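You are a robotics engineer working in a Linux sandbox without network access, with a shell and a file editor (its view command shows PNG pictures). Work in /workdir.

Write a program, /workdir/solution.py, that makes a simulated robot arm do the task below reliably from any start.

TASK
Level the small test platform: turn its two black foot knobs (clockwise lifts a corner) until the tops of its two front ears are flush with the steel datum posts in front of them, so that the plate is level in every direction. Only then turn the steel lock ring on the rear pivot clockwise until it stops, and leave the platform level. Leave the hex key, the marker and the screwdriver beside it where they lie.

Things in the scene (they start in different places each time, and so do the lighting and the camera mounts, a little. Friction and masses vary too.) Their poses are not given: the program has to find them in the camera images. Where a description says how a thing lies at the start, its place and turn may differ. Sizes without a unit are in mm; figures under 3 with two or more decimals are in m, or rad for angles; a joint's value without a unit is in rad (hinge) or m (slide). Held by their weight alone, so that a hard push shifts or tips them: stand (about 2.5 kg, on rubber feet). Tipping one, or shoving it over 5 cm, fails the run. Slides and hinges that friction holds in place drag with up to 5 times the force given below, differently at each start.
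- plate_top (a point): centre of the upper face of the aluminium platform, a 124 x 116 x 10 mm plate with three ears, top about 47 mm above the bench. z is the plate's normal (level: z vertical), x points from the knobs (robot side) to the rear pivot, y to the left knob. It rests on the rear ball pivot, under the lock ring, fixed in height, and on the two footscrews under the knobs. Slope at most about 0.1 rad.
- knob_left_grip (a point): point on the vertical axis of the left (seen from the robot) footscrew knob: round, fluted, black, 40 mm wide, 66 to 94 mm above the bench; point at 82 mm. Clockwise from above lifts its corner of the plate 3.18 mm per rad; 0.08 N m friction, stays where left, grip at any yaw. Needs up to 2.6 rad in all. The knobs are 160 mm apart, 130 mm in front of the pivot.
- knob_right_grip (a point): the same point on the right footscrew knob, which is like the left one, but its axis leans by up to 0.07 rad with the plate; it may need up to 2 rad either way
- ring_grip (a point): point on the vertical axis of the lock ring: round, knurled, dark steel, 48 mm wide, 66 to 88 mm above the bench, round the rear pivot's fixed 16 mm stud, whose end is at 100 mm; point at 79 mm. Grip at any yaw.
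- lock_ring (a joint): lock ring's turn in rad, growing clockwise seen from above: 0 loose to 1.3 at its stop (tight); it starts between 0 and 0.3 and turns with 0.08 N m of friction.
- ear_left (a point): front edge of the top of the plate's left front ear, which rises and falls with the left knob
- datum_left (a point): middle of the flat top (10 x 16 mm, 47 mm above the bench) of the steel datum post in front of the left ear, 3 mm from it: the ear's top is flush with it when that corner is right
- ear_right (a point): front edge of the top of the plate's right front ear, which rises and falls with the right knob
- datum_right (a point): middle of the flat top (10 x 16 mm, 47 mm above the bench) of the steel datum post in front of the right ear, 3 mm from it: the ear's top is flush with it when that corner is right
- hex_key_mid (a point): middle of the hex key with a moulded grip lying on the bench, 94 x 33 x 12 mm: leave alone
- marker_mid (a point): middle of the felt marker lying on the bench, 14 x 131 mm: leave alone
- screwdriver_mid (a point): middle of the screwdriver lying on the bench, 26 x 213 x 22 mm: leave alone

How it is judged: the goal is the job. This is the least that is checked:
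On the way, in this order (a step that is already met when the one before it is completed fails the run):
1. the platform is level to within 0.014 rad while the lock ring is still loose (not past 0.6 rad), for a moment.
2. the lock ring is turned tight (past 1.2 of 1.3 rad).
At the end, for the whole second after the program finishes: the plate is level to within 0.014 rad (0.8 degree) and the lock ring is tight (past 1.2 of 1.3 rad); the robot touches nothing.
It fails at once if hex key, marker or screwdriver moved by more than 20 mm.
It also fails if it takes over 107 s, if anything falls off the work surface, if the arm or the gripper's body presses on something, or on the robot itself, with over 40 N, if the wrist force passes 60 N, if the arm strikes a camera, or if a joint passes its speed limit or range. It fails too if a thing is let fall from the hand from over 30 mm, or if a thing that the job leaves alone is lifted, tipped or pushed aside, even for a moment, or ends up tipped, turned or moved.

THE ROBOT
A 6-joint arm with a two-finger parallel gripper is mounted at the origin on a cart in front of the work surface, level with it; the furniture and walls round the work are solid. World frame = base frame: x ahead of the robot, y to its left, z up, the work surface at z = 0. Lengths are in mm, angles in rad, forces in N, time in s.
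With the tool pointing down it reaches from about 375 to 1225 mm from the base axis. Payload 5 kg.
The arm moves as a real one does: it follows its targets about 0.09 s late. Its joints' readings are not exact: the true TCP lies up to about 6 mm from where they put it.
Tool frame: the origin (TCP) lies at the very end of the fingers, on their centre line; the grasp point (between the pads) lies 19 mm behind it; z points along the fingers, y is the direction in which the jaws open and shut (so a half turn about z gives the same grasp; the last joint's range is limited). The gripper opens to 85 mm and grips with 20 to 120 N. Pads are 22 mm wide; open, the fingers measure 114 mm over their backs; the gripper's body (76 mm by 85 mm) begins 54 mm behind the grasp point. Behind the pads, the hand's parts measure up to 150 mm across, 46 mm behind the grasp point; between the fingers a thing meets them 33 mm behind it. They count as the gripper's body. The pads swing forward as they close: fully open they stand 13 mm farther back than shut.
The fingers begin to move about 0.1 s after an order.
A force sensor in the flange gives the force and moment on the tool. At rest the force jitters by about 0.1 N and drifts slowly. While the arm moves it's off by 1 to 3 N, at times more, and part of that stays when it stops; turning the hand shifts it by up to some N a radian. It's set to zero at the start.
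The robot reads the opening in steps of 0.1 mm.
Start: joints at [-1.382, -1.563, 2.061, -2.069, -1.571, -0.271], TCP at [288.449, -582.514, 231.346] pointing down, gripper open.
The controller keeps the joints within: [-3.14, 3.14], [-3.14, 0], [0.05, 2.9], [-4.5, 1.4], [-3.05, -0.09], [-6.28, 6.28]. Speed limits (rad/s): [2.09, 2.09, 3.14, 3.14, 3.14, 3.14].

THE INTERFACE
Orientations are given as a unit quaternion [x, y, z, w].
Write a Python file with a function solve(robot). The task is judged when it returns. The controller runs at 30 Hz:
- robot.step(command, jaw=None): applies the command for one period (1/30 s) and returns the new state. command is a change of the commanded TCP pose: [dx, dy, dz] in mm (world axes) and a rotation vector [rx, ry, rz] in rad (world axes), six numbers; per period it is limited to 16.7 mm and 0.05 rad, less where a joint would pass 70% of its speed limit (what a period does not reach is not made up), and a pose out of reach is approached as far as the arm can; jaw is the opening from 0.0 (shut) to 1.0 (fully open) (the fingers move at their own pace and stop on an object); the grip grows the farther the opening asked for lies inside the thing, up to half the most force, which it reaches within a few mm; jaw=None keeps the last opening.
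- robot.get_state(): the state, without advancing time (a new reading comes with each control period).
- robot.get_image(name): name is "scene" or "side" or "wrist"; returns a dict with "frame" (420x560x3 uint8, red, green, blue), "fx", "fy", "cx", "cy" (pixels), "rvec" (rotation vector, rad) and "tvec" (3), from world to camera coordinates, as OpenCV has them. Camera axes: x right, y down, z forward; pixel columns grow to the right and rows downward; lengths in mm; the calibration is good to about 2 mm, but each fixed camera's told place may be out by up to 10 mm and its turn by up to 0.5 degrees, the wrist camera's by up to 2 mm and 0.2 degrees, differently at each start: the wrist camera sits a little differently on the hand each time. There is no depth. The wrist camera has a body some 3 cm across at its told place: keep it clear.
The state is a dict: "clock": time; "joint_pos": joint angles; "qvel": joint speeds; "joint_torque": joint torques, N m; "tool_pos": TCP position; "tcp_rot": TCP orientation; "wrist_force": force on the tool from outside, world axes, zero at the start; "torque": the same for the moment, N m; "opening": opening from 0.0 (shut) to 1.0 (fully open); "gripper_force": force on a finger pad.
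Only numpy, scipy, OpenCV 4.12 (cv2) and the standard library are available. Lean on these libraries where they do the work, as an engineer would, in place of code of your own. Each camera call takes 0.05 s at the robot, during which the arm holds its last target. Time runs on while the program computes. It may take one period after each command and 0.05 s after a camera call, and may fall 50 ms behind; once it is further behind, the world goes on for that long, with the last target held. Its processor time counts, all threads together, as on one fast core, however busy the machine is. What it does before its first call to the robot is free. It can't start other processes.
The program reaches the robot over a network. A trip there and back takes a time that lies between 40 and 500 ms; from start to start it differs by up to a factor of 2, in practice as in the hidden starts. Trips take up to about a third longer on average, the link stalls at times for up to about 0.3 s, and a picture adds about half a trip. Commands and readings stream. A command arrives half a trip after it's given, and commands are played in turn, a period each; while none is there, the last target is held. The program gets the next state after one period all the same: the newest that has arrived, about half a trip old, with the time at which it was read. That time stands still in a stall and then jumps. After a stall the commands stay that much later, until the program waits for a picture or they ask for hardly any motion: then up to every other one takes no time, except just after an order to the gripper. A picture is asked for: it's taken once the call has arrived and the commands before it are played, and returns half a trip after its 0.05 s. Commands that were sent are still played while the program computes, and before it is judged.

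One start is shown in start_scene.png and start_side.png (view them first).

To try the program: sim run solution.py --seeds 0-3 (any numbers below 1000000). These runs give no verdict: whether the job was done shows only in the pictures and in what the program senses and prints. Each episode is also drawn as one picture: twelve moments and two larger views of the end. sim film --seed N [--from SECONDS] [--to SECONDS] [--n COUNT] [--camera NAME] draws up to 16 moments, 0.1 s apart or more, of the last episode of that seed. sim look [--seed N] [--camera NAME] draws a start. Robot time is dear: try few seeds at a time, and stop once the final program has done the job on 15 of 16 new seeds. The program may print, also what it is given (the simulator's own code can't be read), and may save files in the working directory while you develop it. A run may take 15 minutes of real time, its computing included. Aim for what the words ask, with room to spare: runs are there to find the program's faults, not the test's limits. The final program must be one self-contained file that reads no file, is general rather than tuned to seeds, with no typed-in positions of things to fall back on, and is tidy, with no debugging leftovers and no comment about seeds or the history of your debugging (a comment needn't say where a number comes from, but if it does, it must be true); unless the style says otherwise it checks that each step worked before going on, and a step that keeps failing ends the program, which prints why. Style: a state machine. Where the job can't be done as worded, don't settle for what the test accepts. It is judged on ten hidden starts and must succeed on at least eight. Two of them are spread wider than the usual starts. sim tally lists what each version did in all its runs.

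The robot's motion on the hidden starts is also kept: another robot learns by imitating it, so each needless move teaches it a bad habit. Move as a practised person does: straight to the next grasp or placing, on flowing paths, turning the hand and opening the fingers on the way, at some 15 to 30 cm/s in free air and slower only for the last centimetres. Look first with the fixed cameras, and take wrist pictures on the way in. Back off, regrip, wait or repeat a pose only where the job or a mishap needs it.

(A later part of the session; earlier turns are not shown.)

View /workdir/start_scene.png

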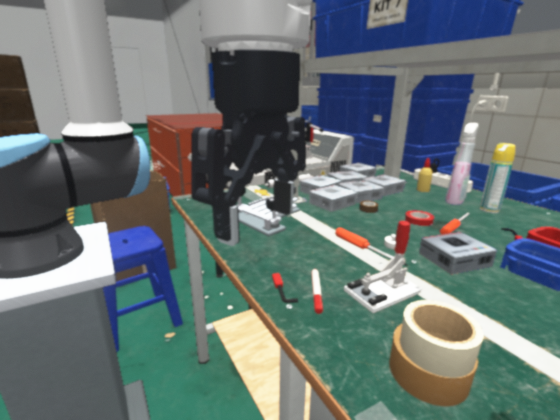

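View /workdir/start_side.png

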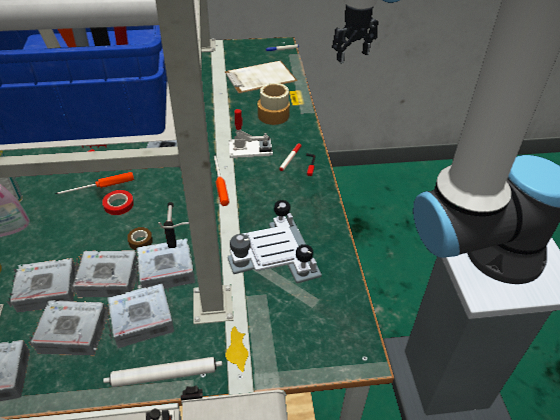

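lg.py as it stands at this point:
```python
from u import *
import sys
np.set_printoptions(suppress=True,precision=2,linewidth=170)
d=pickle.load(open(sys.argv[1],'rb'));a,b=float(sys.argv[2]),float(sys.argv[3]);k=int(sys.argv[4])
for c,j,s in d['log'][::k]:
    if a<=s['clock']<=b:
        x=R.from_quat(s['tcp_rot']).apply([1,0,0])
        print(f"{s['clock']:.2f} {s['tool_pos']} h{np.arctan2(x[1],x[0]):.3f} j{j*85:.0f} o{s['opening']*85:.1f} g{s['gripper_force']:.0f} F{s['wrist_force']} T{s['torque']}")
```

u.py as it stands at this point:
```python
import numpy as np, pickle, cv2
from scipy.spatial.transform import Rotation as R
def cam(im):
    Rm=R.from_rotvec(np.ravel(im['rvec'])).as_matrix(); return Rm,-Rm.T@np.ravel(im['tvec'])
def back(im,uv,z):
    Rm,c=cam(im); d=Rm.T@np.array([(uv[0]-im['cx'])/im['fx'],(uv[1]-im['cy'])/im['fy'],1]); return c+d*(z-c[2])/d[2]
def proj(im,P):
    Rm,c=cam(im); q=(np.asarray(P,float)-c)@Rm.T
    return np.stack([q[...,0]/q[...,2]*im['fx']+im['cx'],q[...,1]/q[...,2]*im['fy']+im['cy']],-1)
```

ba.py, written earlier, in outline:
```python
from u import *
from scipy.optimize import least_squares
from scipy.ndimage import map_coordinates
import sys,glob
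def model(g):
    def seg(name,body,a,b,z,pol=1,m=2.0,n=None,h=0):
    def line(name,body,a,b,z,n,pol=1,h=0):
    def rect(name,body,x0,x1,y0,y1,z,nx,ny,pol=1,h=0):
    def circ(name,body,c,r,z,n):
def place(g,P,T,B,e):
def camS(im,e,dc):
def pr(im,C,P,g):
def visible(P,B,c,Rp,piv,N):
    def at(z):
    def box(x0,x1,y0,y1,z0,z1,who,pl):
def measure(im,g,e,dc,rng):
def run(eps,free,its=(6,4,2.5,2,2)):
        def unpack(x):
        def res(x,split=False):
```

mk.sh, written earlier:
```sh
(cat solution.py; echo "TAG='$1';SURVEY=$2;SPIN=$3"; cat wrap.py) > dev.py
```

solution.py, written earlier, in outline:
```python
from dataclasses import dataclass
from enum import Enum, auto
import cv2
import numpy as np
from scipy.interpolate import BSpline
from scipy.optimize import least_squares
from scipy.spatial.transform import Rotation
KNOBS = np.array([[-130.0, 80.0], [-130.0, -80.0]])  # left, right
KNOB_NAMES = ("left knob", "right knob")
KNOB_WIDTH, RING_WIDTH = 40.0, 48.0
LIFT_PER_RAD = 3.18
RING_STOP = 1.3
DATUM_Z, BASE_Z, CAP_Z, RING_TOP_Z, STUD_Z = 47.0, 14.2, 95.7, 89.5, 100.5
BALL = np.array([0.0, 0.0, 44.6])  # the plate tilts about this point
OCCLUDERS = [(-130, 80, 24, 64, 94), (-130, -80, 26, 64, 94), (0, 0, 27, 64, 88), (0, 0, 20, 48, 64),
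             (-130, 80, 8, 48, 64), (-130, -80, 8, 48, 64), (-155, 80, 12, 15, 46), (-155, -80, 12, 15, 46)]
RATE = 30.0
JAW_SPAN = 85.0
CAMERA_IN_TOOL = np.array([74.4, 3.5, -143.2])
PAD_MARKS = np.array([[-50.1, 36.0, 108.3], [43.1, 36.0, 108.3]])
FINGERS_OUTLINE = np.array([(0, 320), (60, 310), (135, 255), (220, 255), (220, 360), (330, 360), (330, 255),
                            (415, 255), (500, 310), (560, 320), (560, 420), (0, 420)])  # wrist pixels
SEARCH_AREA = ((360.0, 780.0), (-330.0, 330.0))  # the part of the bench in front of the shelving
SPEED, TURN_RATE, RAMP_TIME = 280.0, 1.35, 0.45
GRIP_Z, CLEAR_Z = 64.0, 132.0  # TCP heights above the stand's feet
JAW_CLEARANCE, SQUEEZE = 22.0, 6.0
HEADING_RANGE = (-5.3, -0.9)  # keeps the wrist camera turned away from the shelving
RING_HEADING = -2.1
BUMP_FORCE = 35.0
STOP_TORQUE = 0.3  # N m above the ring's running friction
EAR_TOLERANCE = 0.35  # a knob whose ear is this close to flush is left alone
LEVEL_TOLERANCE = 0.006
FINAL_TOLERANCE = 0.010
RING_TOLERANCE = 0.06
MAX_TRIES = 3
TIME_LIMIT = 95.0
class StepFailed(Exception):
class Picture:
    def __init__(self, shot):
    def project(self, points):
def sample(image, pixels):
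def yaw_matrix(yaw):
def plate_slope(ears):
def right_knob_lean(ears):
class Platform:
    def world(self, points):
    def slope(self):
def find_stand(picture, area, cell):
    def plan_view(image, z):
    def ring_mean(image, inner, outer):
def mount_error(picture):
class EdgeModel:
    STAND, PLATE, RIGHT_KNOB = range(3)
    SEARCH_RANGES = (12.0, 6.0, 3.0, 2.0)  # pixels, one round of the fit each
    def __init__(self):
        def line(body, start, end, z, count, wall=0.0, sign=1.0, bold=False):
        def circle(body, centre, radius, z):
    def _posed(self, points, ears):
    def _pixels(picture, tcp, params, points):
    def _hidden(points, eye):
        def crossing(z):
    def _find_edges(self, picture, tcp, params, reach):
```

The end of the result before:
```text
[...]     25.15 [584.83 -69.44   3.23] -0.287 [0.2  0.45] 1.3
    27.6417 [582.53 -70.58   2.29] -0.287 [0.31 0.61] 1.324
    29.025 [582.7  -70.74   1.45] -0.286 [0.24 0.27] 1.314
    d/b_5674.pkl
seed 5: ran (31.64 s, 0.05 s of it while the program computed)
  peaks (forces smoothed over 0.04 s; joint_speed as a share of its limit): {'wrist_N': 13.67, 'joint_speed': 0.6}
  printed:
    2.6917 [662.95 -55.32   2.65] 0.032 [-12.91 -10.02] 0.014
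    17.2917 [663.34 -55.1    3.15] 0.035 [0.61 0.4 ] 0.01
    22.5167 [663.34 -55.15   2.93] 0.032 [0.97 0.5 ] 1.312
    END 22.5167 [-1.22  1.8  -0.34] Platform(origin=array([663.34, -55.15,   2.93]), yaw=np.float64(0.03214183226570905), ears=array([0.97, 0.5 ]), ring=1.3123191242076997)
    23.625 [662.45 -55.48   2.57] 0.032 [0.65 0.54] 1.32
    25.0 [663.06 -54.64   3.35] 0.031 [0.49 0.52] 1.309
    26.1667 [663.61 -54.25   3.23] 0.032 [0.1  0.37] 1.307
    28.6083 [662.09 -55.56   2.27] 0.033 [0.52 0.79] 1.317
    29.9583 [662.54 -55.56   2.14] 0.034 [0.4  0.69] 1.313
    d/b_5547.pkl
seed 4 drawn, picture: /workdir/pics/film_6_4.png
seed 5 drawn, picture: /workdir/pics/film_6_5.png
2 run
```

```bash
cd /workdir; python3 lg.py d/b_5674.pkl 4.9 21 5; python3 -c "
from u import *
o=[]
for f in ('b_5674','b_5547'):
  d=pickle.load(open(f'd/{f}.pkl','rb'))
  o.append(np.hstack([cv2.resize(d['w'][k]['frame'][:330,100:440,::-1],None,fx=1.8,fy=1.8,interpolation=cv2.INTER_CUBIC) for k in (0,3,7)]))
cv2.imwrite('a.png',np.vstack(o))"
```

View /workdir/a.png

```text
4.92 [481.67  43.24  71.11] h-0.945 j34 o62.0 g0 F[ 0.88  0.8  -0.09] T[ 0.01 -0.02 -0.  ]
5.08 [481.66  43.41  66.53] h-0.902 j34 o62.0 g0 F[ 0.74  0.4  -0.17] T[ 0.02 -0.03 -0.  ]
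5.25 [481.84  43.33  66.45] h-0.900 j34 o41.4 g0 F[ 0.71 -0.04  0.02] T[-0.02 -0.03 -0.02]
5.42 [482.28  43.45  66.87] h-0.900 j34 o35.3 g58 F[-2.6   5.94 13.31] T[1.56 1.   0.07]
5.58 [482.28  43.46  66.88] h-0.900 j34 o35.3 g58 F[-2.43  5.96 13.18] T[1.59 0.93 0.09]
5.75 [482.28  43.46  66.88] h-0.903 j34 o35.3 g58 F[-2.44  5.76 13.01] T[1.56 0.96 0.09]
5.92 [482.3   43.47  66.88] h-0.965 j34 o35.3 g58 F[-2.69  5.56 12.34] T[1.69 0.82 0.1 ]
6.08 [482.34  43.49  66.89] h-1.136 j34 o35.3 g59 F[-1.74  6.87 11.86] T[1.85 0.47 0.11]
6.25 [482.4   43.51  66.91] h-1.356 j34 o35.3 g59 F[-0.9   7.95 10.43] T[2.01 0.03 0.1 ]
6.42 [482.46  43.52  66.93] h-1.579 j34 o35.3 g59 F[1.46 8.31 8.18] T[ 2.02 -0.48  0.08]
6.58 [482.53  43.5   66.95] h-1.803 j34 o35.3 g59 F[1.73 9.51 6.53] T[ 1.94 -0.92  0.1 ]
6.74 [482.58  43.47  66.97] h-2.015 j34 o35.3 g59 F[3.11 9.95 5.44] T[ 1.78 -1.33  0.08]
6.92 [482.63  43.42  66.99] h-2.250 j34 o35.3 g59 F[5.31 9.85 4.57] T[ 1.53 -1.68  0.09]
7.08 [482.67  43.37  67.01] h-2.474 j34 o35.3 g59 F[6.21 8.89 2.27] T[ 1.24 -1.87  0.09]
7.25 [482.69  43.31  67.01] h-2.698 j34 o35.3 g59 F[7.13 8.44 2.  ] T[ 0.95 -1.98  0.12]
7.42 [482.7   43.26  67.02] h-2.922 j34 o35.3 g60 F[7.98 8.15 1.5 ] T[ 0.63 -1.99  0.11]
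7.58 [482.69  43.21  67.02] h3.138 j34 o35.3 g60 F[8.13 6.62 1.6 ] T[ 0.38 -1.96  0.14]
7.75 [482.68  43.16  67.01] h2.914 j34 o35.3 g60 F[9.42 5.81 1.62] T[ 0.13 -1.85  0.13]
7.92 [482.66  43.12  67.01] h2.690 j34 o35.3 g60 F[9.65 6.11 2.15] T[-0.09 -1.71  0.15]
8.08 [482.64  43.08  67.  ] h2.467 j34 o35.3 g60 F[8.91 2.98 1.81] T[-0.3  -1.54  0.13]
8.24 [482.61  43.06  66.99] h2.254 j34 o35.3 g60 F[9.1  2.6  3.42] T[-0.45 -1.34  0.16]
8.42 [482.57  43.03  66.98] h2.019 j34 o35.3 g60 F[6.78 1.54 3.59] T[-0.61 -1.09  0.14]
8.58 [482.53  43.02  66.97] h1.796 j34 o35.3 g60 F[ 6.64 -0.35  4.33] T[-0.73 -0.84  0.16]
8.75 [482.5   43.01  66.96] h1.609 j62 o35.3 g60 F[6.51 0.02 4.97] T[-0.81 -0.61  0.16]
8.91 [482.48  43.01  66.96] h1.528 j62 o35.3 g60 F[ 6.54 -0.08  6.39] T[-0.84 -0.52  0.18]
9.08 [481.97  43.26  66.57] h1.517 j62 o46.0 g0 F[5.82 2.09 0.5 ] T[ 0.07 -0.17  0.06]
9.25 [481.86  43.32  66.49] h1.517 j62 o62.0 g0 F[5.93 1.95 0.29] T[ 0.04 -0.19  0.07]
9.42 [481.73  43.27  68.87] h1.544 j62 o62.0 g0 F[ 5.77  2.82 -0.8 ] T[ 0.09 -0.2   0.06]
9.58 [481.4   42.28  80.56] h1.673 j62 o62.0 g0 F[6.16 2.73 0.43] T[ 0.13 -0.2   0.06]
9.75 [480.02  37.    99.19] h1.883 j62 o62.0 g0 F[5.94 3.69 1.19] T[ 0.17 -0.18  0.07]
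9.91 [476.91  26.28 115.06] h2.095 j62 o62.0 g0 F[4.1  4.01 0.71] T[ 0.17 -0.16  0.07]
10.08 [471.8    9.12 126.79] h2.330 j62 o62.0 g0 F[ 3.6   4.78 -0.23] T[ 0.16 -0.16  0.06]
10.25 [466.15  -9.74 132.47] h2.554 j62 o62.0 g0 F[ 4.9   6.22 -0.02] T[ 0.16 -0.14  0.06]
10.41 [460.57 -28.36 134.35] h2.766 j62 o62.0 g0 F[ 2.72  5.79 -1.01] T[ 0.15 -0.11  0.04]
10.58 [454.4  -49.04 133.61] h3.001 j62 o62.0 g0 F[ 3.17  4.69 -1.09] T[ 0.17 -0.1   0.05]
10.74 [448.95 -67.41 129.95] h-3.070 j62 o62.0 g0 F[ 1.77  3.26 -0.3 ] T[ 0.16 -0.06  0.01]
10.91 [443.65 -85.3  121.55] h-2.846 j62 o62.0 g0 F[0.88 4.47 0.49] T[ 0.13 -0.02  0.02]
11.07 [439.41 -99.28 107.35] h-2.623 j62 o62.0 g0 F[0.35 5.65 1.32] T[ 0.1  -0.01  0.01]
11.25 [ 436.96 -107.56   87.98] h-2.390 j62 o62.0 g0 F[ 0.09  3.71 -0.26] T[ 0.09 -0.01 -0.  ]
11.42 [ 436.09 -109.75   72.37] h-2.220 j34 o62.0 g0 F[-0.21  3.36 -0.7 ] T[ 0.08 -0.01  0.03]
11.58 [ 436.   -109.93   66.77] h-2.159 j34 o62.0 g0 F[-0.02  3.23 -0.51] T[ 0.1  -0.01  0.01]
11.75 [ 436.1  -109.99   66.45] h-2.154 j34 o46.4 g0 F[0.19 3.23 0.05] T[ 0.11 -0.02  0.  ]
11.91 [ 436.21 -110.09   66.56] h-2.154 j34 o35.3 g60 F[-0.03  3.21  1.42] T[ 0.11 -0.03  0.04]
12.08 [ 436.21 -110.08   66.56] h-2.154 j34 o35.3 g60 F[0.21 2.98 1.22] T[ 0.02 -0.07  0.04]
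12.24 [ 436.2  -110.06   66.55] h-2.160 j34 o35.3 g60 F[0.4  3.68 1.08] T[ 0.08 -0.09  0.09]
12.41 [ 436.22 -110.06   66.56] h-2.237 j34 o35.3 g60 F[0.63 3.44 1.06] T[ 0.15 -0.21  0.1 ]
12.58 [ 436.27 -110.05   66.57] h-2.431 j34 o35.3 g60 F[2.19 4.72 0.41] T[ 0.27 -0.47  0.12]
12.74 [ 436.31 -110.06   66.6 ] h-2.641 j34 o35.3 g60 F[2.01 5.34 0.55] T[ 0.3  -0.64  0.11]
12.92 [ 436.34 -110.07   66.62] h-2.875 j34 o35.3 g60 F[3.6  4.87 0.93] T[ 0.32 -0.72  0.11]
13.08 [ 436.35 -110.08   66.63] h-3.098 j34 o35.3 g60 F[4.09 5.69 1.27] T[ 0.27 -0.71  0.14]
13.25 [ 436.34 -110.1    66.63] h2.963 j34 o35.3 g60 F[3.97 5.44 1.58] T[ 0.22 -0.56  0.13]
13.42 [ 436.31 -110.12   66.63] h2.740 j34 o35.3 g60 F[3.16 5.36 2.82] T[ 0.18 -0.29  0.16]
13.58 [ 436.29 -110.16   66.65] h2.517 j34 o35.3 g60 F[1.46 4.32 4.19] T[0.11 0.07 0.16]
13.75 [ 436.28 -110.21   66.68] h2.294 j34 o35.3 g60 F[-0.38  1.87  6.71] T[0.04 0.41 0.18]
13.92 [ 436.3  -110.3    66.75] h2.071 j34 o35.3 g61 F[-2.31  1.41  9.66] T[-0.1   0.85  0.19]
14.08 [ 436.32 -110.42   66.83] h1.848 j34 o35.3 g61 F[-4.13  1.13 12.07] T[-0.43  1.33  0.19]
14.25 [ 436.26 -110.5    66.84] h1.662 j62 o35.3 g61 F[-6.19 -2.32 12.25] T[-0.83  1.77  0.19]
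14.42 [ 436.2  -110.51   66.81] h1.580 j62 o35.3 g61 F[-6.42 -2.57 12.52] T[-1.    1.91  0.16]
14.58 [ 436.12 -110.09   66.54] h1.571 j62 o46.0 g0 F[6.06 2.49 0.58] T[ 0.08 -0.18  0.06]
14.75 [ 436.12 -110.01   66.49] h1.571 j62 o62.0 g0 F[6.01 2.3  0.33] T[ 0.07 -0.2   0.06]
14.92 [ 436.06 -109.87   68.75] h1.598 j62 o62.0 g0 F[ 6.55  2.25 -0.93] T[ 0.05 -0.19  0.05]
15.08 [ 436.96 -109.09   79.84] h1.724 j62 o62.0 g0 F[ 5.03  2.65 -1.62] T[ 0.06 -0.14  0.07]
15.25 [ 441.14 -105.71   97.7 ] h1.932 j62 o62.0 g0 F[5.95 2.21 0.63] T[ 0.1  -0.15  0.05]
15.42 [448.49 -99.46 114.96] h2.154 j62 o62.0 g0 F[5.45 3.29 1.  ] T[ 0.12 -0.14  0.06]
15.58 [458.11 -91.19 130.11] h2.376 j62 o62.0 g0 F[ 4.27  4.09 -0.09] T[ 0.13 -0.12  0.05]
15.75 [469.26 -81.58 143.31] h2.597 j62 o62.0 g0 F[ 2.58  3.93 -0.47] T[ 0.14 -0.11  0.05]
15.92 [481.43 -71.1  154.87] h2.819 j62 o62.0 g0 F[ 3.36  4.1  -0.7 ] T[ 0.14 -0.09  0.04]
16.07 [493.62 -60.61 164.55] h3.030 j62 o62.0 g0 F[ 1.24  3.46 -0.13] T[ 0.15 -0.07  0.04]
16.24 [506.82 -49.26 173.71] h-3.033 j62 o62.0 g0 F[1.11 4.89 0.66] T[ 0.16 -0.08  0.02]
16.73 [521.71 -36.37 182.7 ] h-2.790 j70 o62.0 g0 F[ 1.18  4.67 -0.14] T[ 0.15 -0.06  0.02]
16.89 [521.71 -36.37 182.69] h-2.790 j70 o62.0 g0 F[ 1.24  4.44 -0.1 ] T[ 0.13 -0.06 -0.  ]
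17.07 [523.15 -37.17 181.6 ] h-2.780 j70 o70.0 g0 F[0.94 5.26 0.77] T[0.19 0.04 0.01]
17.23 [536.   -44.06 171.03] h-2.691 j70 o70.0 g0 F[0.64 4.44 1.73] T[0.19 0.06 0.02]
17.40 [560.39 -57.4  143.14] h-2.500 j70 o70.0 g0 F[1.15 2.9  0.81] T[ 0.1 -0.1  0. ]
17.57 [578.73 -67.51 104.11] h-2.285 j70 o70.0 g0 F[0.6  4.15 0.84] T[ 0.05 -0.12 -0.01]
17.73 [583.44 -70.17  75.47] h-2.145 j42 o70.0 g0 F[ 1.26  3.74 -1.05] T[ 0.08 -0.04  0.02]
17.89 [583.88 -70.37  66.85] h-2.103 j42 o70.0 g0 F[-0.19  3.57  0.03] T[ 0.11 -0.02 -0.  ]
18.07 [584.1  -70.43  66.65] h-2.100 j42 o54.6 g0 F[-0.02  3.07  0.46] T[ 0.08 -0.01 -0.02]
18.23 [584.31 -70.53  66.95] h-2.100 j42 o45.1 g60 F[-3.02  3.82  7.56] T[ 0.3   0.82 -0.02]
18.40 [584.31 -70.53  66.96] h-2.100 j42 o45.1 g60 F[-3.04  3.53  7.3 ] T[0.25 0.77 0.01]
18.57 [584.31 -70.53  66.96] h-2.116 j42 o45.1 g60 F[-3.34  3.34  7.02] T[0.23 0.74 0.2 ]
18.73 [584.32 -70.54  66.97] h-2.191 j42 o45.1 g60 F[-2.34  3.58  6.95] T[0.19 0.68 0.21]
18.90 [584.34 -70.55  66.97] h-2.314 j42 o45.1 g60 F[-2.48  2.8   7.1 ] T[0.13 0.56 0.2 ]
19.06 [584.35 -70.57  66.98] h-2.438 j42 o45.1 g60 F[-1.58  3.92  5.82] T[0.07 0.48 0.2 ]
19.23 [584.37 -70.59  66.98] h-2.576 j42 o45.1 g60 F[-1.51  4.33  6.06] T[-0.03  0.39  0.21]
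19.40 [584.37 -70.61  66.99] h-2.707 j42 o45.1 g60 F[-1.01  3.79  5.85] T[-0.09  0.34  0.23]
19.57 [584.38 -70.63  66.99] h-2.839 j42 o45.1 g60 F[-0.48  3.76  5.39] T[-0.18  0.29  0.22]
19.73 [584.39 -70.65  67.  ] h-2.970 j42 o45.1 g60 F[-0.35  3.13  4.93] T[-0.28  0.26  0.24]
19.89 [584.39 -70.66  67.  ] h-3.088 j42 o45.1 g60 F[0.97 3.3  5.65] T[-0.33  0.28  0.23]
20.06 [584.39 -70.68  67.  ] h3.117 j42 o45.1 g60 F[1.25 2.64 5.04] T[-0.43  0.27  0.46]
20.23 [584.39 -70.69  67.  ] h3.100 j70 o45.1 g60 F[0.91 2.45 5.16] T[-0.63  0.33  1.3 ]
20.40 [584.39 -70.69  67.  ] h3.099 j70 o45.1 g60 F[0.76 2.36 5.  ] T[-0.65  0.33  1.36]
20.57 [584.13 -70.44  66.71] h3.098 j70 o65.4 g0 F[2.58 5.05 0.24] T[ 0.16 -0.09  0.02]
20.73 [584.04 -70.41  67.13] h3.098 j70 o70.0 g0 F[ 2.37  4.83 -0.22] T[ 0.17 -0.08  0.02]
20.90 [583.13 -70.19  79.08] h3.076 j70 o70.0 g0 F[ 2.4   4.34 -1.64] T[ 0.14 -0.13  0.06]
```

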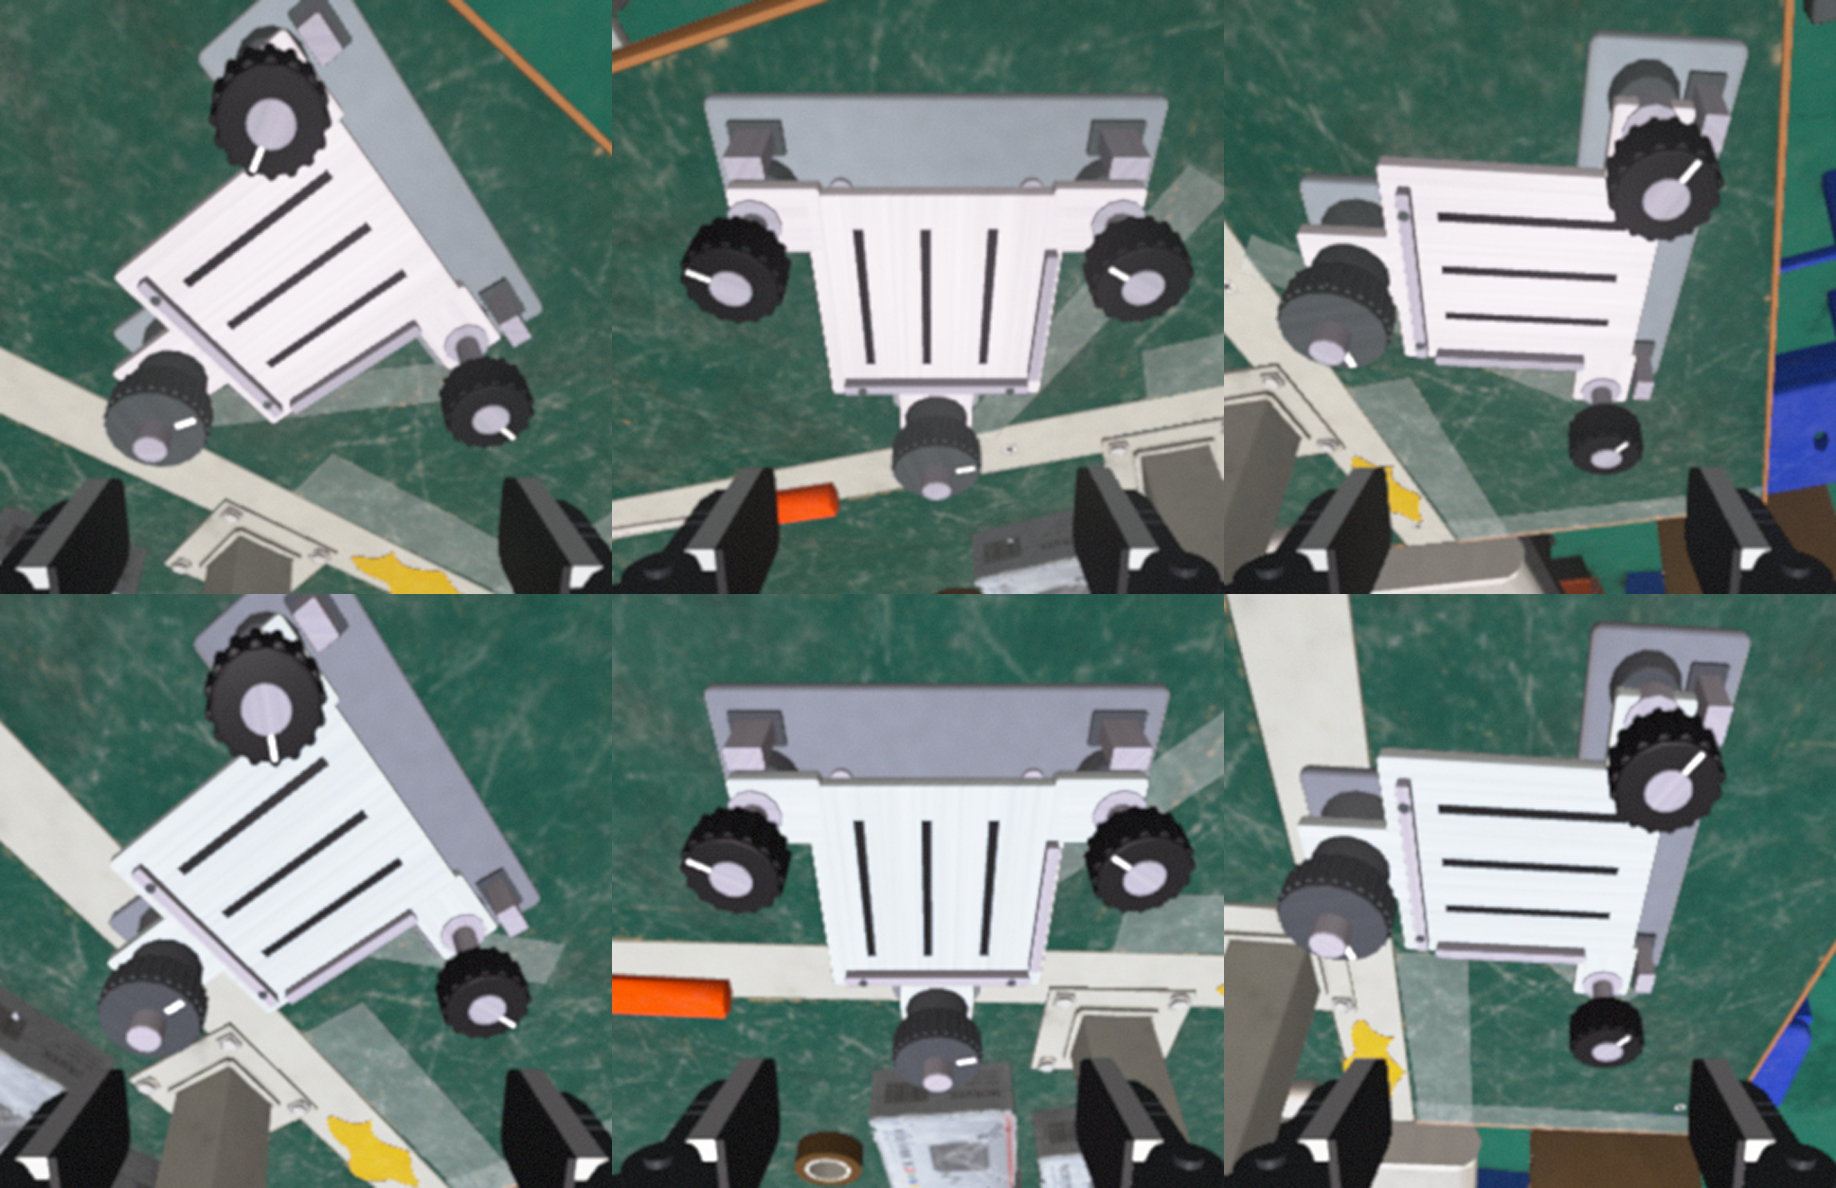

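```bash
cd /workdir; python3 - <<'E'
s=open('wrap.py').read()
s=s.replace("        if SPIN:","""        if LOW:
            for b,y in ((-1.57,-80),(-4.71,80)):
                h=job.platform.yaw+b
                job.arm.move([job.platform.world([-150,y*.5,210])],h,0.2)
                tcp=job.platform.world([-148,y,47])-hand_rotation(h,1.0).apply(CAMERA_IN_TOOL+250*np.array([-np.sin(.2),0,np.cos(.2)]))
                job.arm.move([tcp],h,1.0);job.arm.hold(.2);r.get_image('wrist');print(tcp)
                job.arm.move([job.platform.world([-150,y*.5,210])],h,0.2)
        if SPIN:""")
open('wrap.py','w').write(s)
E
sed -i 's/SPIN=$3/SPIN=$3;LOW=$4/' mk.sh
sh mk.sh c "[(-3.14,0.5),(-4.0,0.6),(-2.3,0.6)]" 0 1; sim run dev.py --seeds 6-7
```

```text
seed 6: ran (37.14 s)
  peaks (forces smoothed over 0.04 s; joint_speed as a share of its limit): {'wrist_N': 13.01, 'joint_speed': 0.63}
  printed:
    2.4583 [ 651.   -144.22    2.38] -0.194 [-10.47  -4.65] 0.208
    13.2917 [ 651.36 -144.43    2.9 ] -0.19 [ 0.1  -1.02] 0.206
    17.0167 [ 651.41 -144.42    2.91] -0.191 [0.13 0.2 ] 0.205
    22.1167 [ 651.37 -144.43    2.62] -0.195 [0.64 0.45] 1.304
    END 22.1167 [-1.41 -0.14  1.7 ] Platform(origin=array([ 651.37, -144.43,    2.62]), yaw=np.float64(-0.19472199604656953), ears=array([0.64, 0.45]), ring=1.3037969068024844)
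    23.1833 [ 650.66 -144.58    2.39] -0.196 [0.24 0.91] 1.297
    24.5 [ 651.37 -143.84    3.09] -0.197 [0.16 1.16] 1.302
    26.4667 [ 650.32 -144.55    1.78] -0.195 [0.08 1.32] 1.317
    [ 479.08 -265.96  124.6 ]
    [531.06  34.28 124.6 ]
    d/c_5537.pkl
seed 7: ran (37.94 s)
  peaks (forces smoothed over 0.04 s; joint_speed as a share of its limit): {'wrist_N': 10.61, 'joint_speed': 0.67}
  printed:
    3.2333 [632.71 125.22   2.56] -0.003 [-13.46  -0.91] 0.006
    13.6667 [633.09 125.43   2.79] 0.0 [ 0.32 -1.56] 0.004
    17.8 [633.09 125.35   2.78] -0.0 [0.25 0.11] 0.005
    22.8917 [633.06 125.24   2.53] -0.001 [0.68 0.73] 1.309
    END 22.8917 [-0.16  0.2   0.74] Platform(origin=array([633.06, 125.24,   2.53]), yaw=np.float64(-0.0005138715556771045), ears=array([0.68, 0.73]), ring=1.309206787140501)
    23.9583 [632.47 125.27   2.8 ] -0.001 [0.33 1.03] 1.312
    25.2833 [633.06 126.34   3.51] -0.002 [0.13 0.94] 1.312
    27.25 [631.76 124.89   2.27] -0.001 [0.11 1.41] 1.324
    [487.16 -27.28 125.09]
    [480.23 277.34 125.09]
    d/c_5538.pkl
seed 6 drawn, picture: /workdir/pics/film_8_6.png
seed 7 drawn, picture: /workdir/pics/film_8_7.png
2 run
```

```bash
cd /workdir; python3 -c "
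from u import *
from solution import Platform
o=[]
for f in ('c_5537','c_5538'):
  d=pickle.load(open(f'd/{f}.pkl','rb'));p=Platform(**d['plat']);r=[]
  for k,y in ((-2,-80),(-1,80)):
    w=d['w'][k];u,v=proj(w,p.world([-135,y,50])).astype(int)
    r.append(cv2.resize(w['frame'][v-60:v+60,u-70:u+70,::-1],None,fx=6,fy=6,interpolation=cv2.INTER_CUBIC)[::-1,::-1])
  o.append(np.hstack(r))
cv2.imwrite('a.png',np.vstack(o))
cv2.imwrite('b.png',np.hstack([cv2.resize(d['w'][k]['frame'][::-1,::-1,::-1],None,fx=1.6,fy=1.6,interpolation=cv2.INTER_CUBIC) for k in (-2,-1)]))"
```

View /workdir/a.png

View /workdir/b.png

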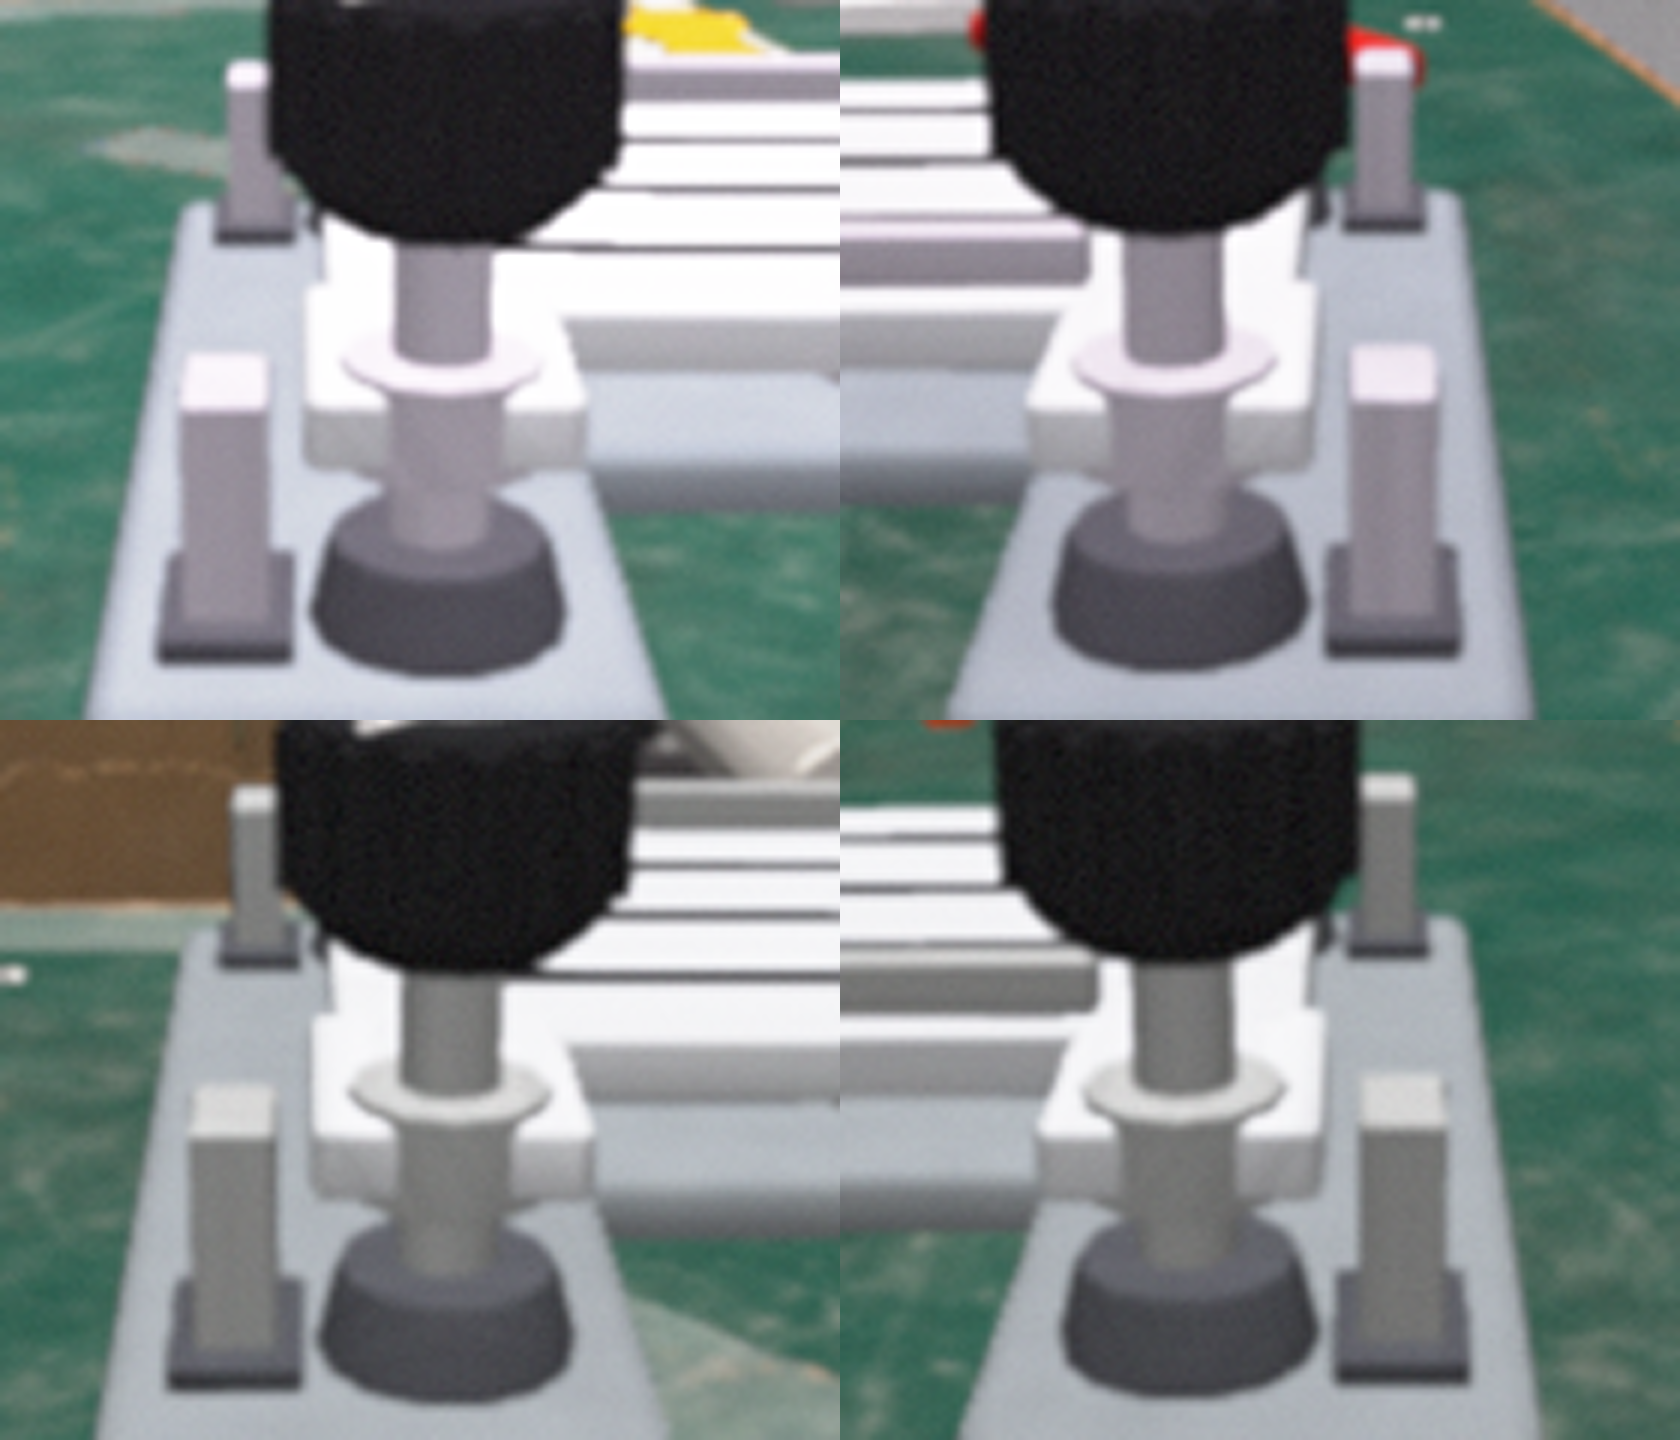

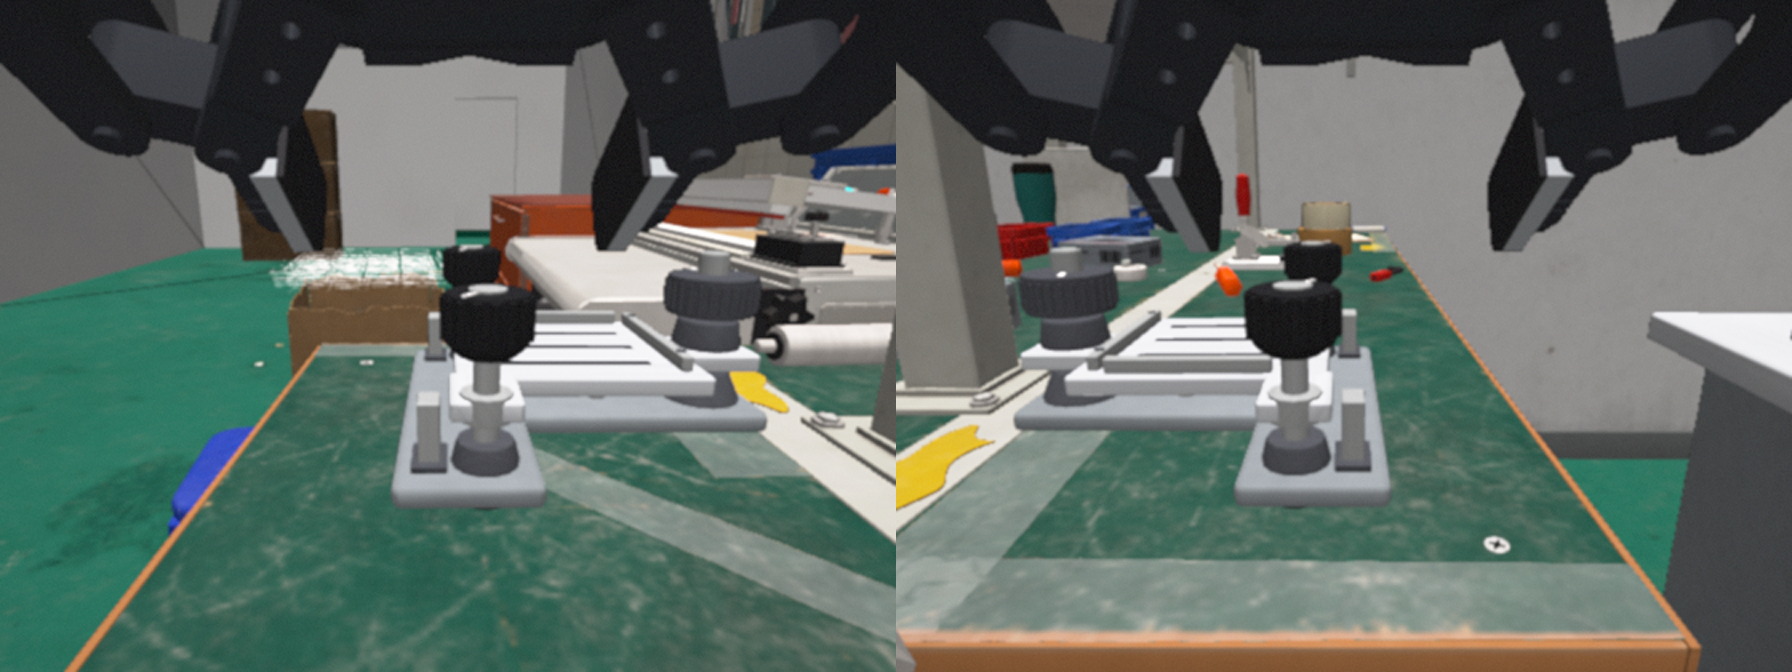

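```bash
cd /workdir; cat > t6.py <<'E'
from solution import *
import solution as S
import pickle,sys,glob
np.set_printoptions(suppress=True,precision=2,linewidth=150)
class M2(EdgeModel):
    def _ring_turn(s,pic,tcp,p):
        s.p=p;s.ptr=[]
        for k in (0,1):
            c=np.r_[KNOBS[k],95.3]
            if k: c=Rotation.from_rotvec(right_knob_lean(p[4:6])).apply(c-BALL)+BALL
            a=np.arange(0,2*np.pi,.01);r=np.linspace(10,15.5,7)[:,None]
            fan=np.dstack([r*np.cos(a),r*np.sin(a),0*r*a])+c
            pr=sample(pic.red,s._pixels(pic,tcp,p,fan)).mean(0);w=np.clip(pr-(np.median(pr)+pr.max())/2,0,None)
            s.ptr.append(np.angle((w*np.exp(1j*a)).sum()))
        return super()._ring_turn(pic,tcp,p)
M=M2()
def each(pats):
  for f in sum([sorted(glob.glob(f'd/{p}_*.pkl')) for p in pats],[]):
    d=pickle.load(open(f,'rb'));m=mount_error(Picture(d['w'][0]))
    for k,w in enumerate(d['w']):
        P=Picture(w);Rt=np.array([[-2.4e-04,-9.5688e-01,-2.9048e-01],[1,-1.6e-04,-2.9e-04],[2.3e-04,-2.9048e-01,9.5688e-01]]);Rw=P.rot.T@Rt.T
        tcp=P.pos-Rw@CAMERA_IN_TOOL;P.pos+=P.rot.T@m
        g=Platform(**d['plat']);g.ears=np.zeros(2)
        try: p=M.fit(P,tcp,g)
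        except StepFailed as e: print(f,k,e);continue
        yield f,k,w,p,np.arctan2(Rw[1,0],Rw[0,0])-p.yaw,-np.arcsin(Rw[2,0])
if __name__=='__main__':
  for f,k,w,p,b,t in each(sys.argv[1]):
    z=(np.array(M.ptr)+p.ears/3.18+np.pi+2)%(2*np.pi)-np.pi-2
    print(f,k,np.array([b%-6.283,t]),p.ears,np.array(M.ptr),'zero(mm)',(z+2)*3.18,'tilt',M.p[6:8]*1000,'bias %.2f ring %.3f'%(M.p[8],p.ring))
E
python3 t6.py bc
```

```text
d/b_5547.pkl 0 [-2.2   0.35] [-12.91 -10.02] [1.89 1.06] zero(mm) [-0.54 -0.3 ] tilt [ 5.96 -0.19] bias 0.33 ring 0.014
d/b_5547.pkl 1 [-2.51  0.  ] [0.61 0.4 ] [-2.17 -2.1 ] zero(mm) [0.06 0.09] tilt [3.03 1.98] bias 0.28 ring 0.010
d/b_5547.pkl 2 [-3.14  0.  ] [0.97 0.51] [-2.17 -2.1 ] zero(mm) [0.42 0.2 ] tilt [4.36 1.66] bias 0.28 ring 1.312
d/b_5547.pkl 3 [-3.14  0.49] [0.65 0.54] [-2.17 -2.09] zero(mm) [0.1  0.23] tilt [4.11 0.45] bias 0.40 ring 1.320
d/b_5547.pkl 4 [-3.99  0.5 ] [0.49 0.52] [-2.17 -2.1 ] zero(mm) [-0.06  0.22] tilt [3.37 2.07] bias 0.34 ring 1.309
d/b_5547.pkl 5 [-4.59  0.5 ] [0.12 0.38] [-2.17 -2.08] zero(mm) [-0.43  0.12] tilt [4.64 3.79] bias 0.33 ring 1.307
d/b_5547.pkl 6 [-2.31  0.55] [0.52 0.79] [-2.16 -2.09] zero(mm) [0.01 0.49] tilt [ 6.59 -0.72] bias 0.34 ring 1.317
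d/b_5547.pkl 7 [-1.51  0.55] [0.4  0.69] [-2.17 -2.09] zero(mm) [-0.14  0.4 ] tilt [4.58 0.65] bias 0.29 ring 1.313
d/b_5674.pkl 0 [-2.21  0.35] [-12.29  -8.14] [1.75 0.49] zero(mm) [-0.37 -0.22] tilt [ 5.56 -1.08] bias 0.33 ring 0.251
d/b_5674.pkl 1 [-2.51  0.  ] [0.55 0.16] [-2.12 -2.06] zero(mm) [ 0.16 -0.05] tilt [3.46 1.18] bias 0.36 ring 0.245
d/b_5674.pkl 2 [-3.14  0.  ] [ 0.89 -0.05] [-2.12 -2.06] zero(mm) [ 0.5  -0.24] tilt [5.26 0.15] bias 0.36 ring 1.311
d/b_5674.pkl 3 [-3.14  0.49] [0.42 0.19] [-2.12 -2.05] zero(mm) [0.04 0.02] tilt [ 6.39 -0.02] bias 0.37 ring 1.309
d/b_5674.pkl 4 [-3.99  0.5 ] [0.34 0.33] [-2.12 -2.05] zero(mm) [-0.04  0.16] tilt [ 4.64 -1.9 ] bias 0.32 ring 1.316
d/b_5674.pkl 5 [-4.59  0.5 ] [0.17 0.41] [-2.12 -2.06] zero(mm) [-0.21  0.22] tilt [ 3.48 -1.53] bias 0.34 ring 1.301
d/b_5674.pkl 6 [-2.31  0.55] [0.31 0.62] [-2.11 -2.06] zero(mm) [-0.03  0.44] tilt [ 6.41 -2.73] bias 0.32 ring 1.324
d/b_5674.pkl 7 [-1.51  0.55] [0.24 0.27] [-2.12 -2.05] zero(mm) [-0.15  0.1 ] tilt [2.47 1.33] bias 0.30 ring 1.314
d/c_5537.pkl 0 [-2.21  0.35] [-10.47  -4.65] [ 1.22 -0.51] zero(mm) [-0.24  0.08] tilt [5.77 0.37] bias 0.35 ring 0.208
d/c_5537.pkl 1 [-2.51  0.  ] [ 0.1  -1.02] [-2.08 -2.  ] zero(mm) [-0.16 -1.  ] tilt [1.52 2.29] bias 0.31 ring 0.206
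d/c_5537.pkl 2 [-2.5  0. ] [0.13 0.21] [-2.08 -2.31] zero(mm) [-0.12 -0.78] tilt [1.82 2.53] bias 0.31 ring 0.205
d/c_5537.pkl 3 [-3.14  0.  ] [0.64 0.44] [-2.08 -2.31] zero(mm) [ 0.39 -0.55] tilt [5.8 0.9] bias 0.31 ring 1.304
d/c_5537.pkl 4 [-3.14  0.49] [0.25 0.91] [-2.08 -2.3 ] zero(mm) [-0.01 -0.06] tilt [6.15 0.84] bias 0.41 ring 1.297
d/c_5537.pkl 5 [-3.99  0.6 ] [0.17 1.17] [-2.08 -2.31] zero(mm) [-0.09  0.18] tilt [ 5.79 -0.79] bias 0.37 ring 1.301
d/c_5537.pkl 6 [-2.31  0.6 ] [0.08 1.32] [-2.08 -2.31] zero(mm) [-0.17  0.34] tilt [ 5.31 -1.41] bias 0.36 ring 1.317
d/c_5537.pkl 7 [-1.57  1.  ] [1.05 0.6 ] [ 1.58 -2.62] zero(mm) [-7.54 -1.37] tilt [4.19 0.61] bias 0.32 ring 1.328
d/c_5537.pkl 8 [-4.71  1.  ] [-0.1   2.57] [-1.8 -1.5] zero(mm) [0.54 4.16] tilt [1.22 2.18] bias 0.46 ring 1.334
d/c_5538.pkl 0 [-2.21  0.35] [-13.46  -0.91] [ 2.18 -1.48] zero(mm) [-0.15  0.76] tilt [4.04 0.33] bias 0.29 ring 0.006
d/c_5538.pkl 1 [-2.51  0.  ] [ 0.31 -1.55] [-2.06 -1.77] zero(mm) [ 0.13 -0.81] tilt [0.89 2.55] bias 0.25 ring 0.004
d/c_5538.pkl 2 [-2.5  0. ] [0.25 0.09] [-2.05 -2.25] zero(mm) [ 0.08 -0.71] tilt [0.39 2.37] bias 0.26 ring 0.005
d/c_5538.pkl 3 [-3.14  0.  ] [0.68 0.73] [-2.06 -2.25] zero(mm) [ 0.5  -0.08] tilt [2.87 3.25] bias 0.27 ring 1.309
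d/c_5538.pkl 4 [-3.14  0.49] [0.32 1.02] [-2.05 -2.25] zero(mm) [0.16 0.22] tilt [4.18 2.96] bias 0.34 ring 1.311
d/c_5538.pkl 5 [-3.99  0.6 ] [0.14 0.93] [-2.05 -2.25] zero(mm) [-0.03  0.13] tilt [4.67 0.75] bias 0.33 ring 1.312
d/c_5538.pkl 6 [-2.31  0.6 ] [0.1  1.41] [-2.04 -2.25] zero(mm) [-0.03  0.62] tilt [ 5.68 -0.28] bias 0.28 ring 1.323
d/c_5538.pkl 7 the platform's model does not fit the wrist picture
d/c_5538.pkl 8 [-4.71  1.  ] [-0.32  1.84] [-2.07 -1.7 ] zero(mm) [-0.55  2.8 ] tilt [ 3.86 -2.11] bias 0.33 ring 1.324
```

```bash
cd /workdir; cat > ba2.py <<'E'
import ba
from ba import *
from t6 import each,M
from scipy.sparse import lil_matrix
g,_,_=pickle.load(open('ba.pkl','rb'));g=dict(g);g['zero']=-2.0;g['k1']=0;g['zr']=0.;g['lever']=51.
g['piv']=44.6
V=[]
for f,k,w,p,b,t in each(sys.argv[1]):
    V.append(dict(f=f,k=k,w=w,e=np.r_[p.origin,p.yaw],ptr=np.array(M.ptr),ears=p.ears,t=t,b=b,dc=np.zeros(6)))
# pointer per plate state
for v in V:
    u=v
    if v['t']>.8: u=[x for x in V if x['f']==v['f'] and x['t']<.8][-1]
    a=-2-u['ears']/3.18;v['a']=a+(u['ptr']-a+np.pi)%(2*np.pi)-np.pi
for v in V:
    same=[x['a'] for x in V if x['f']==v['f'] and abs(x['a']-v['a']).max()<.08];v['A']=np.median(same,0)
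def E(g,v,x):
    h=3.18*(g['zero']+np.array([0,g['zr']])-v['A'])
    tl=np.arctan(h[0]/136.3);tr=np.arctan(h[1]/136.3)
    r=(R.from_rotvec(tl*np.array([130,80,0])/152.64)*R.from_rotvec(tr*np.array([-130,80,0])/152.64))
    spin=r.as_rotvec()[2]*g.get('spin',0)
    c=R.from_rotvec(tl*np.array([130,80,0])/152.64).apply([0,0,g['lever']])-[0,0,g['lever']]
    return np.r_[v['e'],h,spin,c]
g['spin']=0.
keys=[k for k in g if k not in('px','k1','fs','ei','eo','rw','kx','ky','zr')+tuple(sys.argv[2:])];G0=dict(g)
for it,rng in enumerate((4,3,2,2)):
    Ms=[measure(v['w'],g,E(g,v,0),v['dc'],rng) for v in V];kk=keys if it else []
    def res(x,split=False):
        gg=dict(g);gg.update(zip(kk,x));D=x[len(kk):].reshape(-1,6);P0,T0,B,S,N,H=model(gg);r=[];nm=[]
        for v,dc,(ok,m,n,sd) in zip(V,D,Ms):
            e=E(gg,v,0);P=place(gg,P0,T0,B,e)[0]
            r.append(np.r_[(((pr(v['w'],camS(v['w'],e,dc),P,gg)-m)*n).sum(1)+gg['bias']*S)[ok],dc/[3,3,3,.005,.005,.01]*.15]);nm.append(np.r_[np.char.add(N,np.where(sd>3,'*',''))[ok],['pri']*6])
        if split: return r,nm
        return np.concatenate(r+[[(gg[k]-G0[k])*.02 for k in kk]])
    x0=np.r_[[g[k] for k in kk],np.ravel([v['dc'] for v in V])];r,nm=res(x0,True)
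    J=lil_matrix((len(res(x0)),len(x0)));J[:,:len(kk)]=1;o=0
    for i,q in enumerate(r): J[o:o+len(q),len(kk)+6*i:len(kk)+6*i+6]=1;o+=len(q)
    from scipy.optimize._numdiff import approx_derivative
    sol=least_squares(res,x0,jac=lambda x:approx_derivative(res,x,method='2-point',sparsity=J).toarray(),loss='cauchy',f_scale=.3,x_scale='jac',max_nfev=10)
    g.update(zip(kk,sol.x))
    for v,dc in zip(V,sol.x[len(kk):].reshape(-1,6)): v['dc']=dc
    r,nm=res(sol.x,True);print(it,np.median(abs(np.concatenate(r))))
print({k:round(float(v),3) for k,v in g.items()})
for n in np.unique(np.concatenate(nm)):
    m=[np.median(a[b==n]) for a,b in zip(r,nm) if (b==n).any()];print(n,len(m),round(np.median(m),2),round(np.std(m),2),end=' | ')
E
python3 ba2.py abc
```

```text
d/c_5538.pkl 7 the platform's model does not fit the wrist picture
0 0.1354443691730554
1 0.10713912250207558
2 0.08188062890021863
3 0.07782805773193094
{'pf': -142.524, 'pr': -19.435, 'pw': 57.693, 'pz': 46.543, 'sf': -127.024, 'sr': -42.893, 's0': -34.942, 's1': -4.953, 's2': 25.024, 'sw': 2.557, 'sz': 47.988, 'ef': -145.541, 'er': -114.426, 'ei': 50.0, 'eo': 90.0, 'df': -159.549, 'dr': -150.322, 'di': 72.339, 'do': 87.72, 'bf': -170.348, 'br': -105.716, 'bw': 101.376, 'bz': 14.111, 'capz': 95.578, 'capr': 7.905, 'studz': 99.962, 'studr': 7.201, 'piv': 42.853, 'bias': 0.402, 'k1': 0.0, 'rw': 20.0, 'kx': -130.0, 'ky': 80.0, 'px': 0.0, 'fs': 0.0, 'zero': -1.895, 'zr': 0.0, 'lever': 52.308, 'spin': 1.11}
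b+y 27 -0.02 0.23 | b+y* 7 -0.0 0.09 | b-y 22 0.03 0.29 | b-y* 6 -0.04 0.28 | bf 28 -0.02 0.04 | bf* 12 -0.0 0.15 | br 32 0.02 0.58 | capL 48 0.0 0.26 | capR 48 -0.01 0.18 | dL+x 22 0.01 0.57 | dL+x* 3 0.01 0.1 | dL+y 35 -0.06 0.48 | dL+y* 10 0.06 0.14 | dL-x 27 0.07 0.25 | dL-x* 17 -0.05 0.07 | dL-y 7 0.01 0.2 | dL-y* 36 0.02 0.26 | dR+x 14 0.03 0.16 | dR+x* 3 -0.02 0.14 | dR+y 11 0.25 0.35 | dR+y* 32 -0.11 0.13 | dR-x 26 0.05 0.35 | dR-x* 20 -0.1 0.08 | dR-y 20 -0.09 0.84 | dR-y* 13 0.11 0.09 | ef 25 0.04 0.19 | ef* 15 -0.04 0.06 | er 38 0.06 0.18 | p+y 32 0.13 0.17 | p+y* 10 -0.18 0.41 | p-y 33 -0.06 0.11 | p-y* 9 0.04 0.1 | pf 24 -0.02 0.09 | pf* 15 -0.03 0.05 | pr 41 -0.05 0.2 | pri 48 -0.02 0.03 | s0+x 48 -0.03 0.13 | s0+y 48 -0.0 0.24 | s0-x 42 -0.01 0.11 | s0-y 48 -0.01 0.09 | s1+x 48 -0.02 0.14 | s1+y 48 -0.01 0.26 | s1-x 45 0.02 0.09 | s1-y 48 0.01 0.1 | s2+x 48 0.01 0.13 | s2+y 48 -0.01 0.15 | s2-x 44 -0.01 0.09 | s2-y 48 -0.02 0.13 | stud 48 -0.01 0.1 |
```

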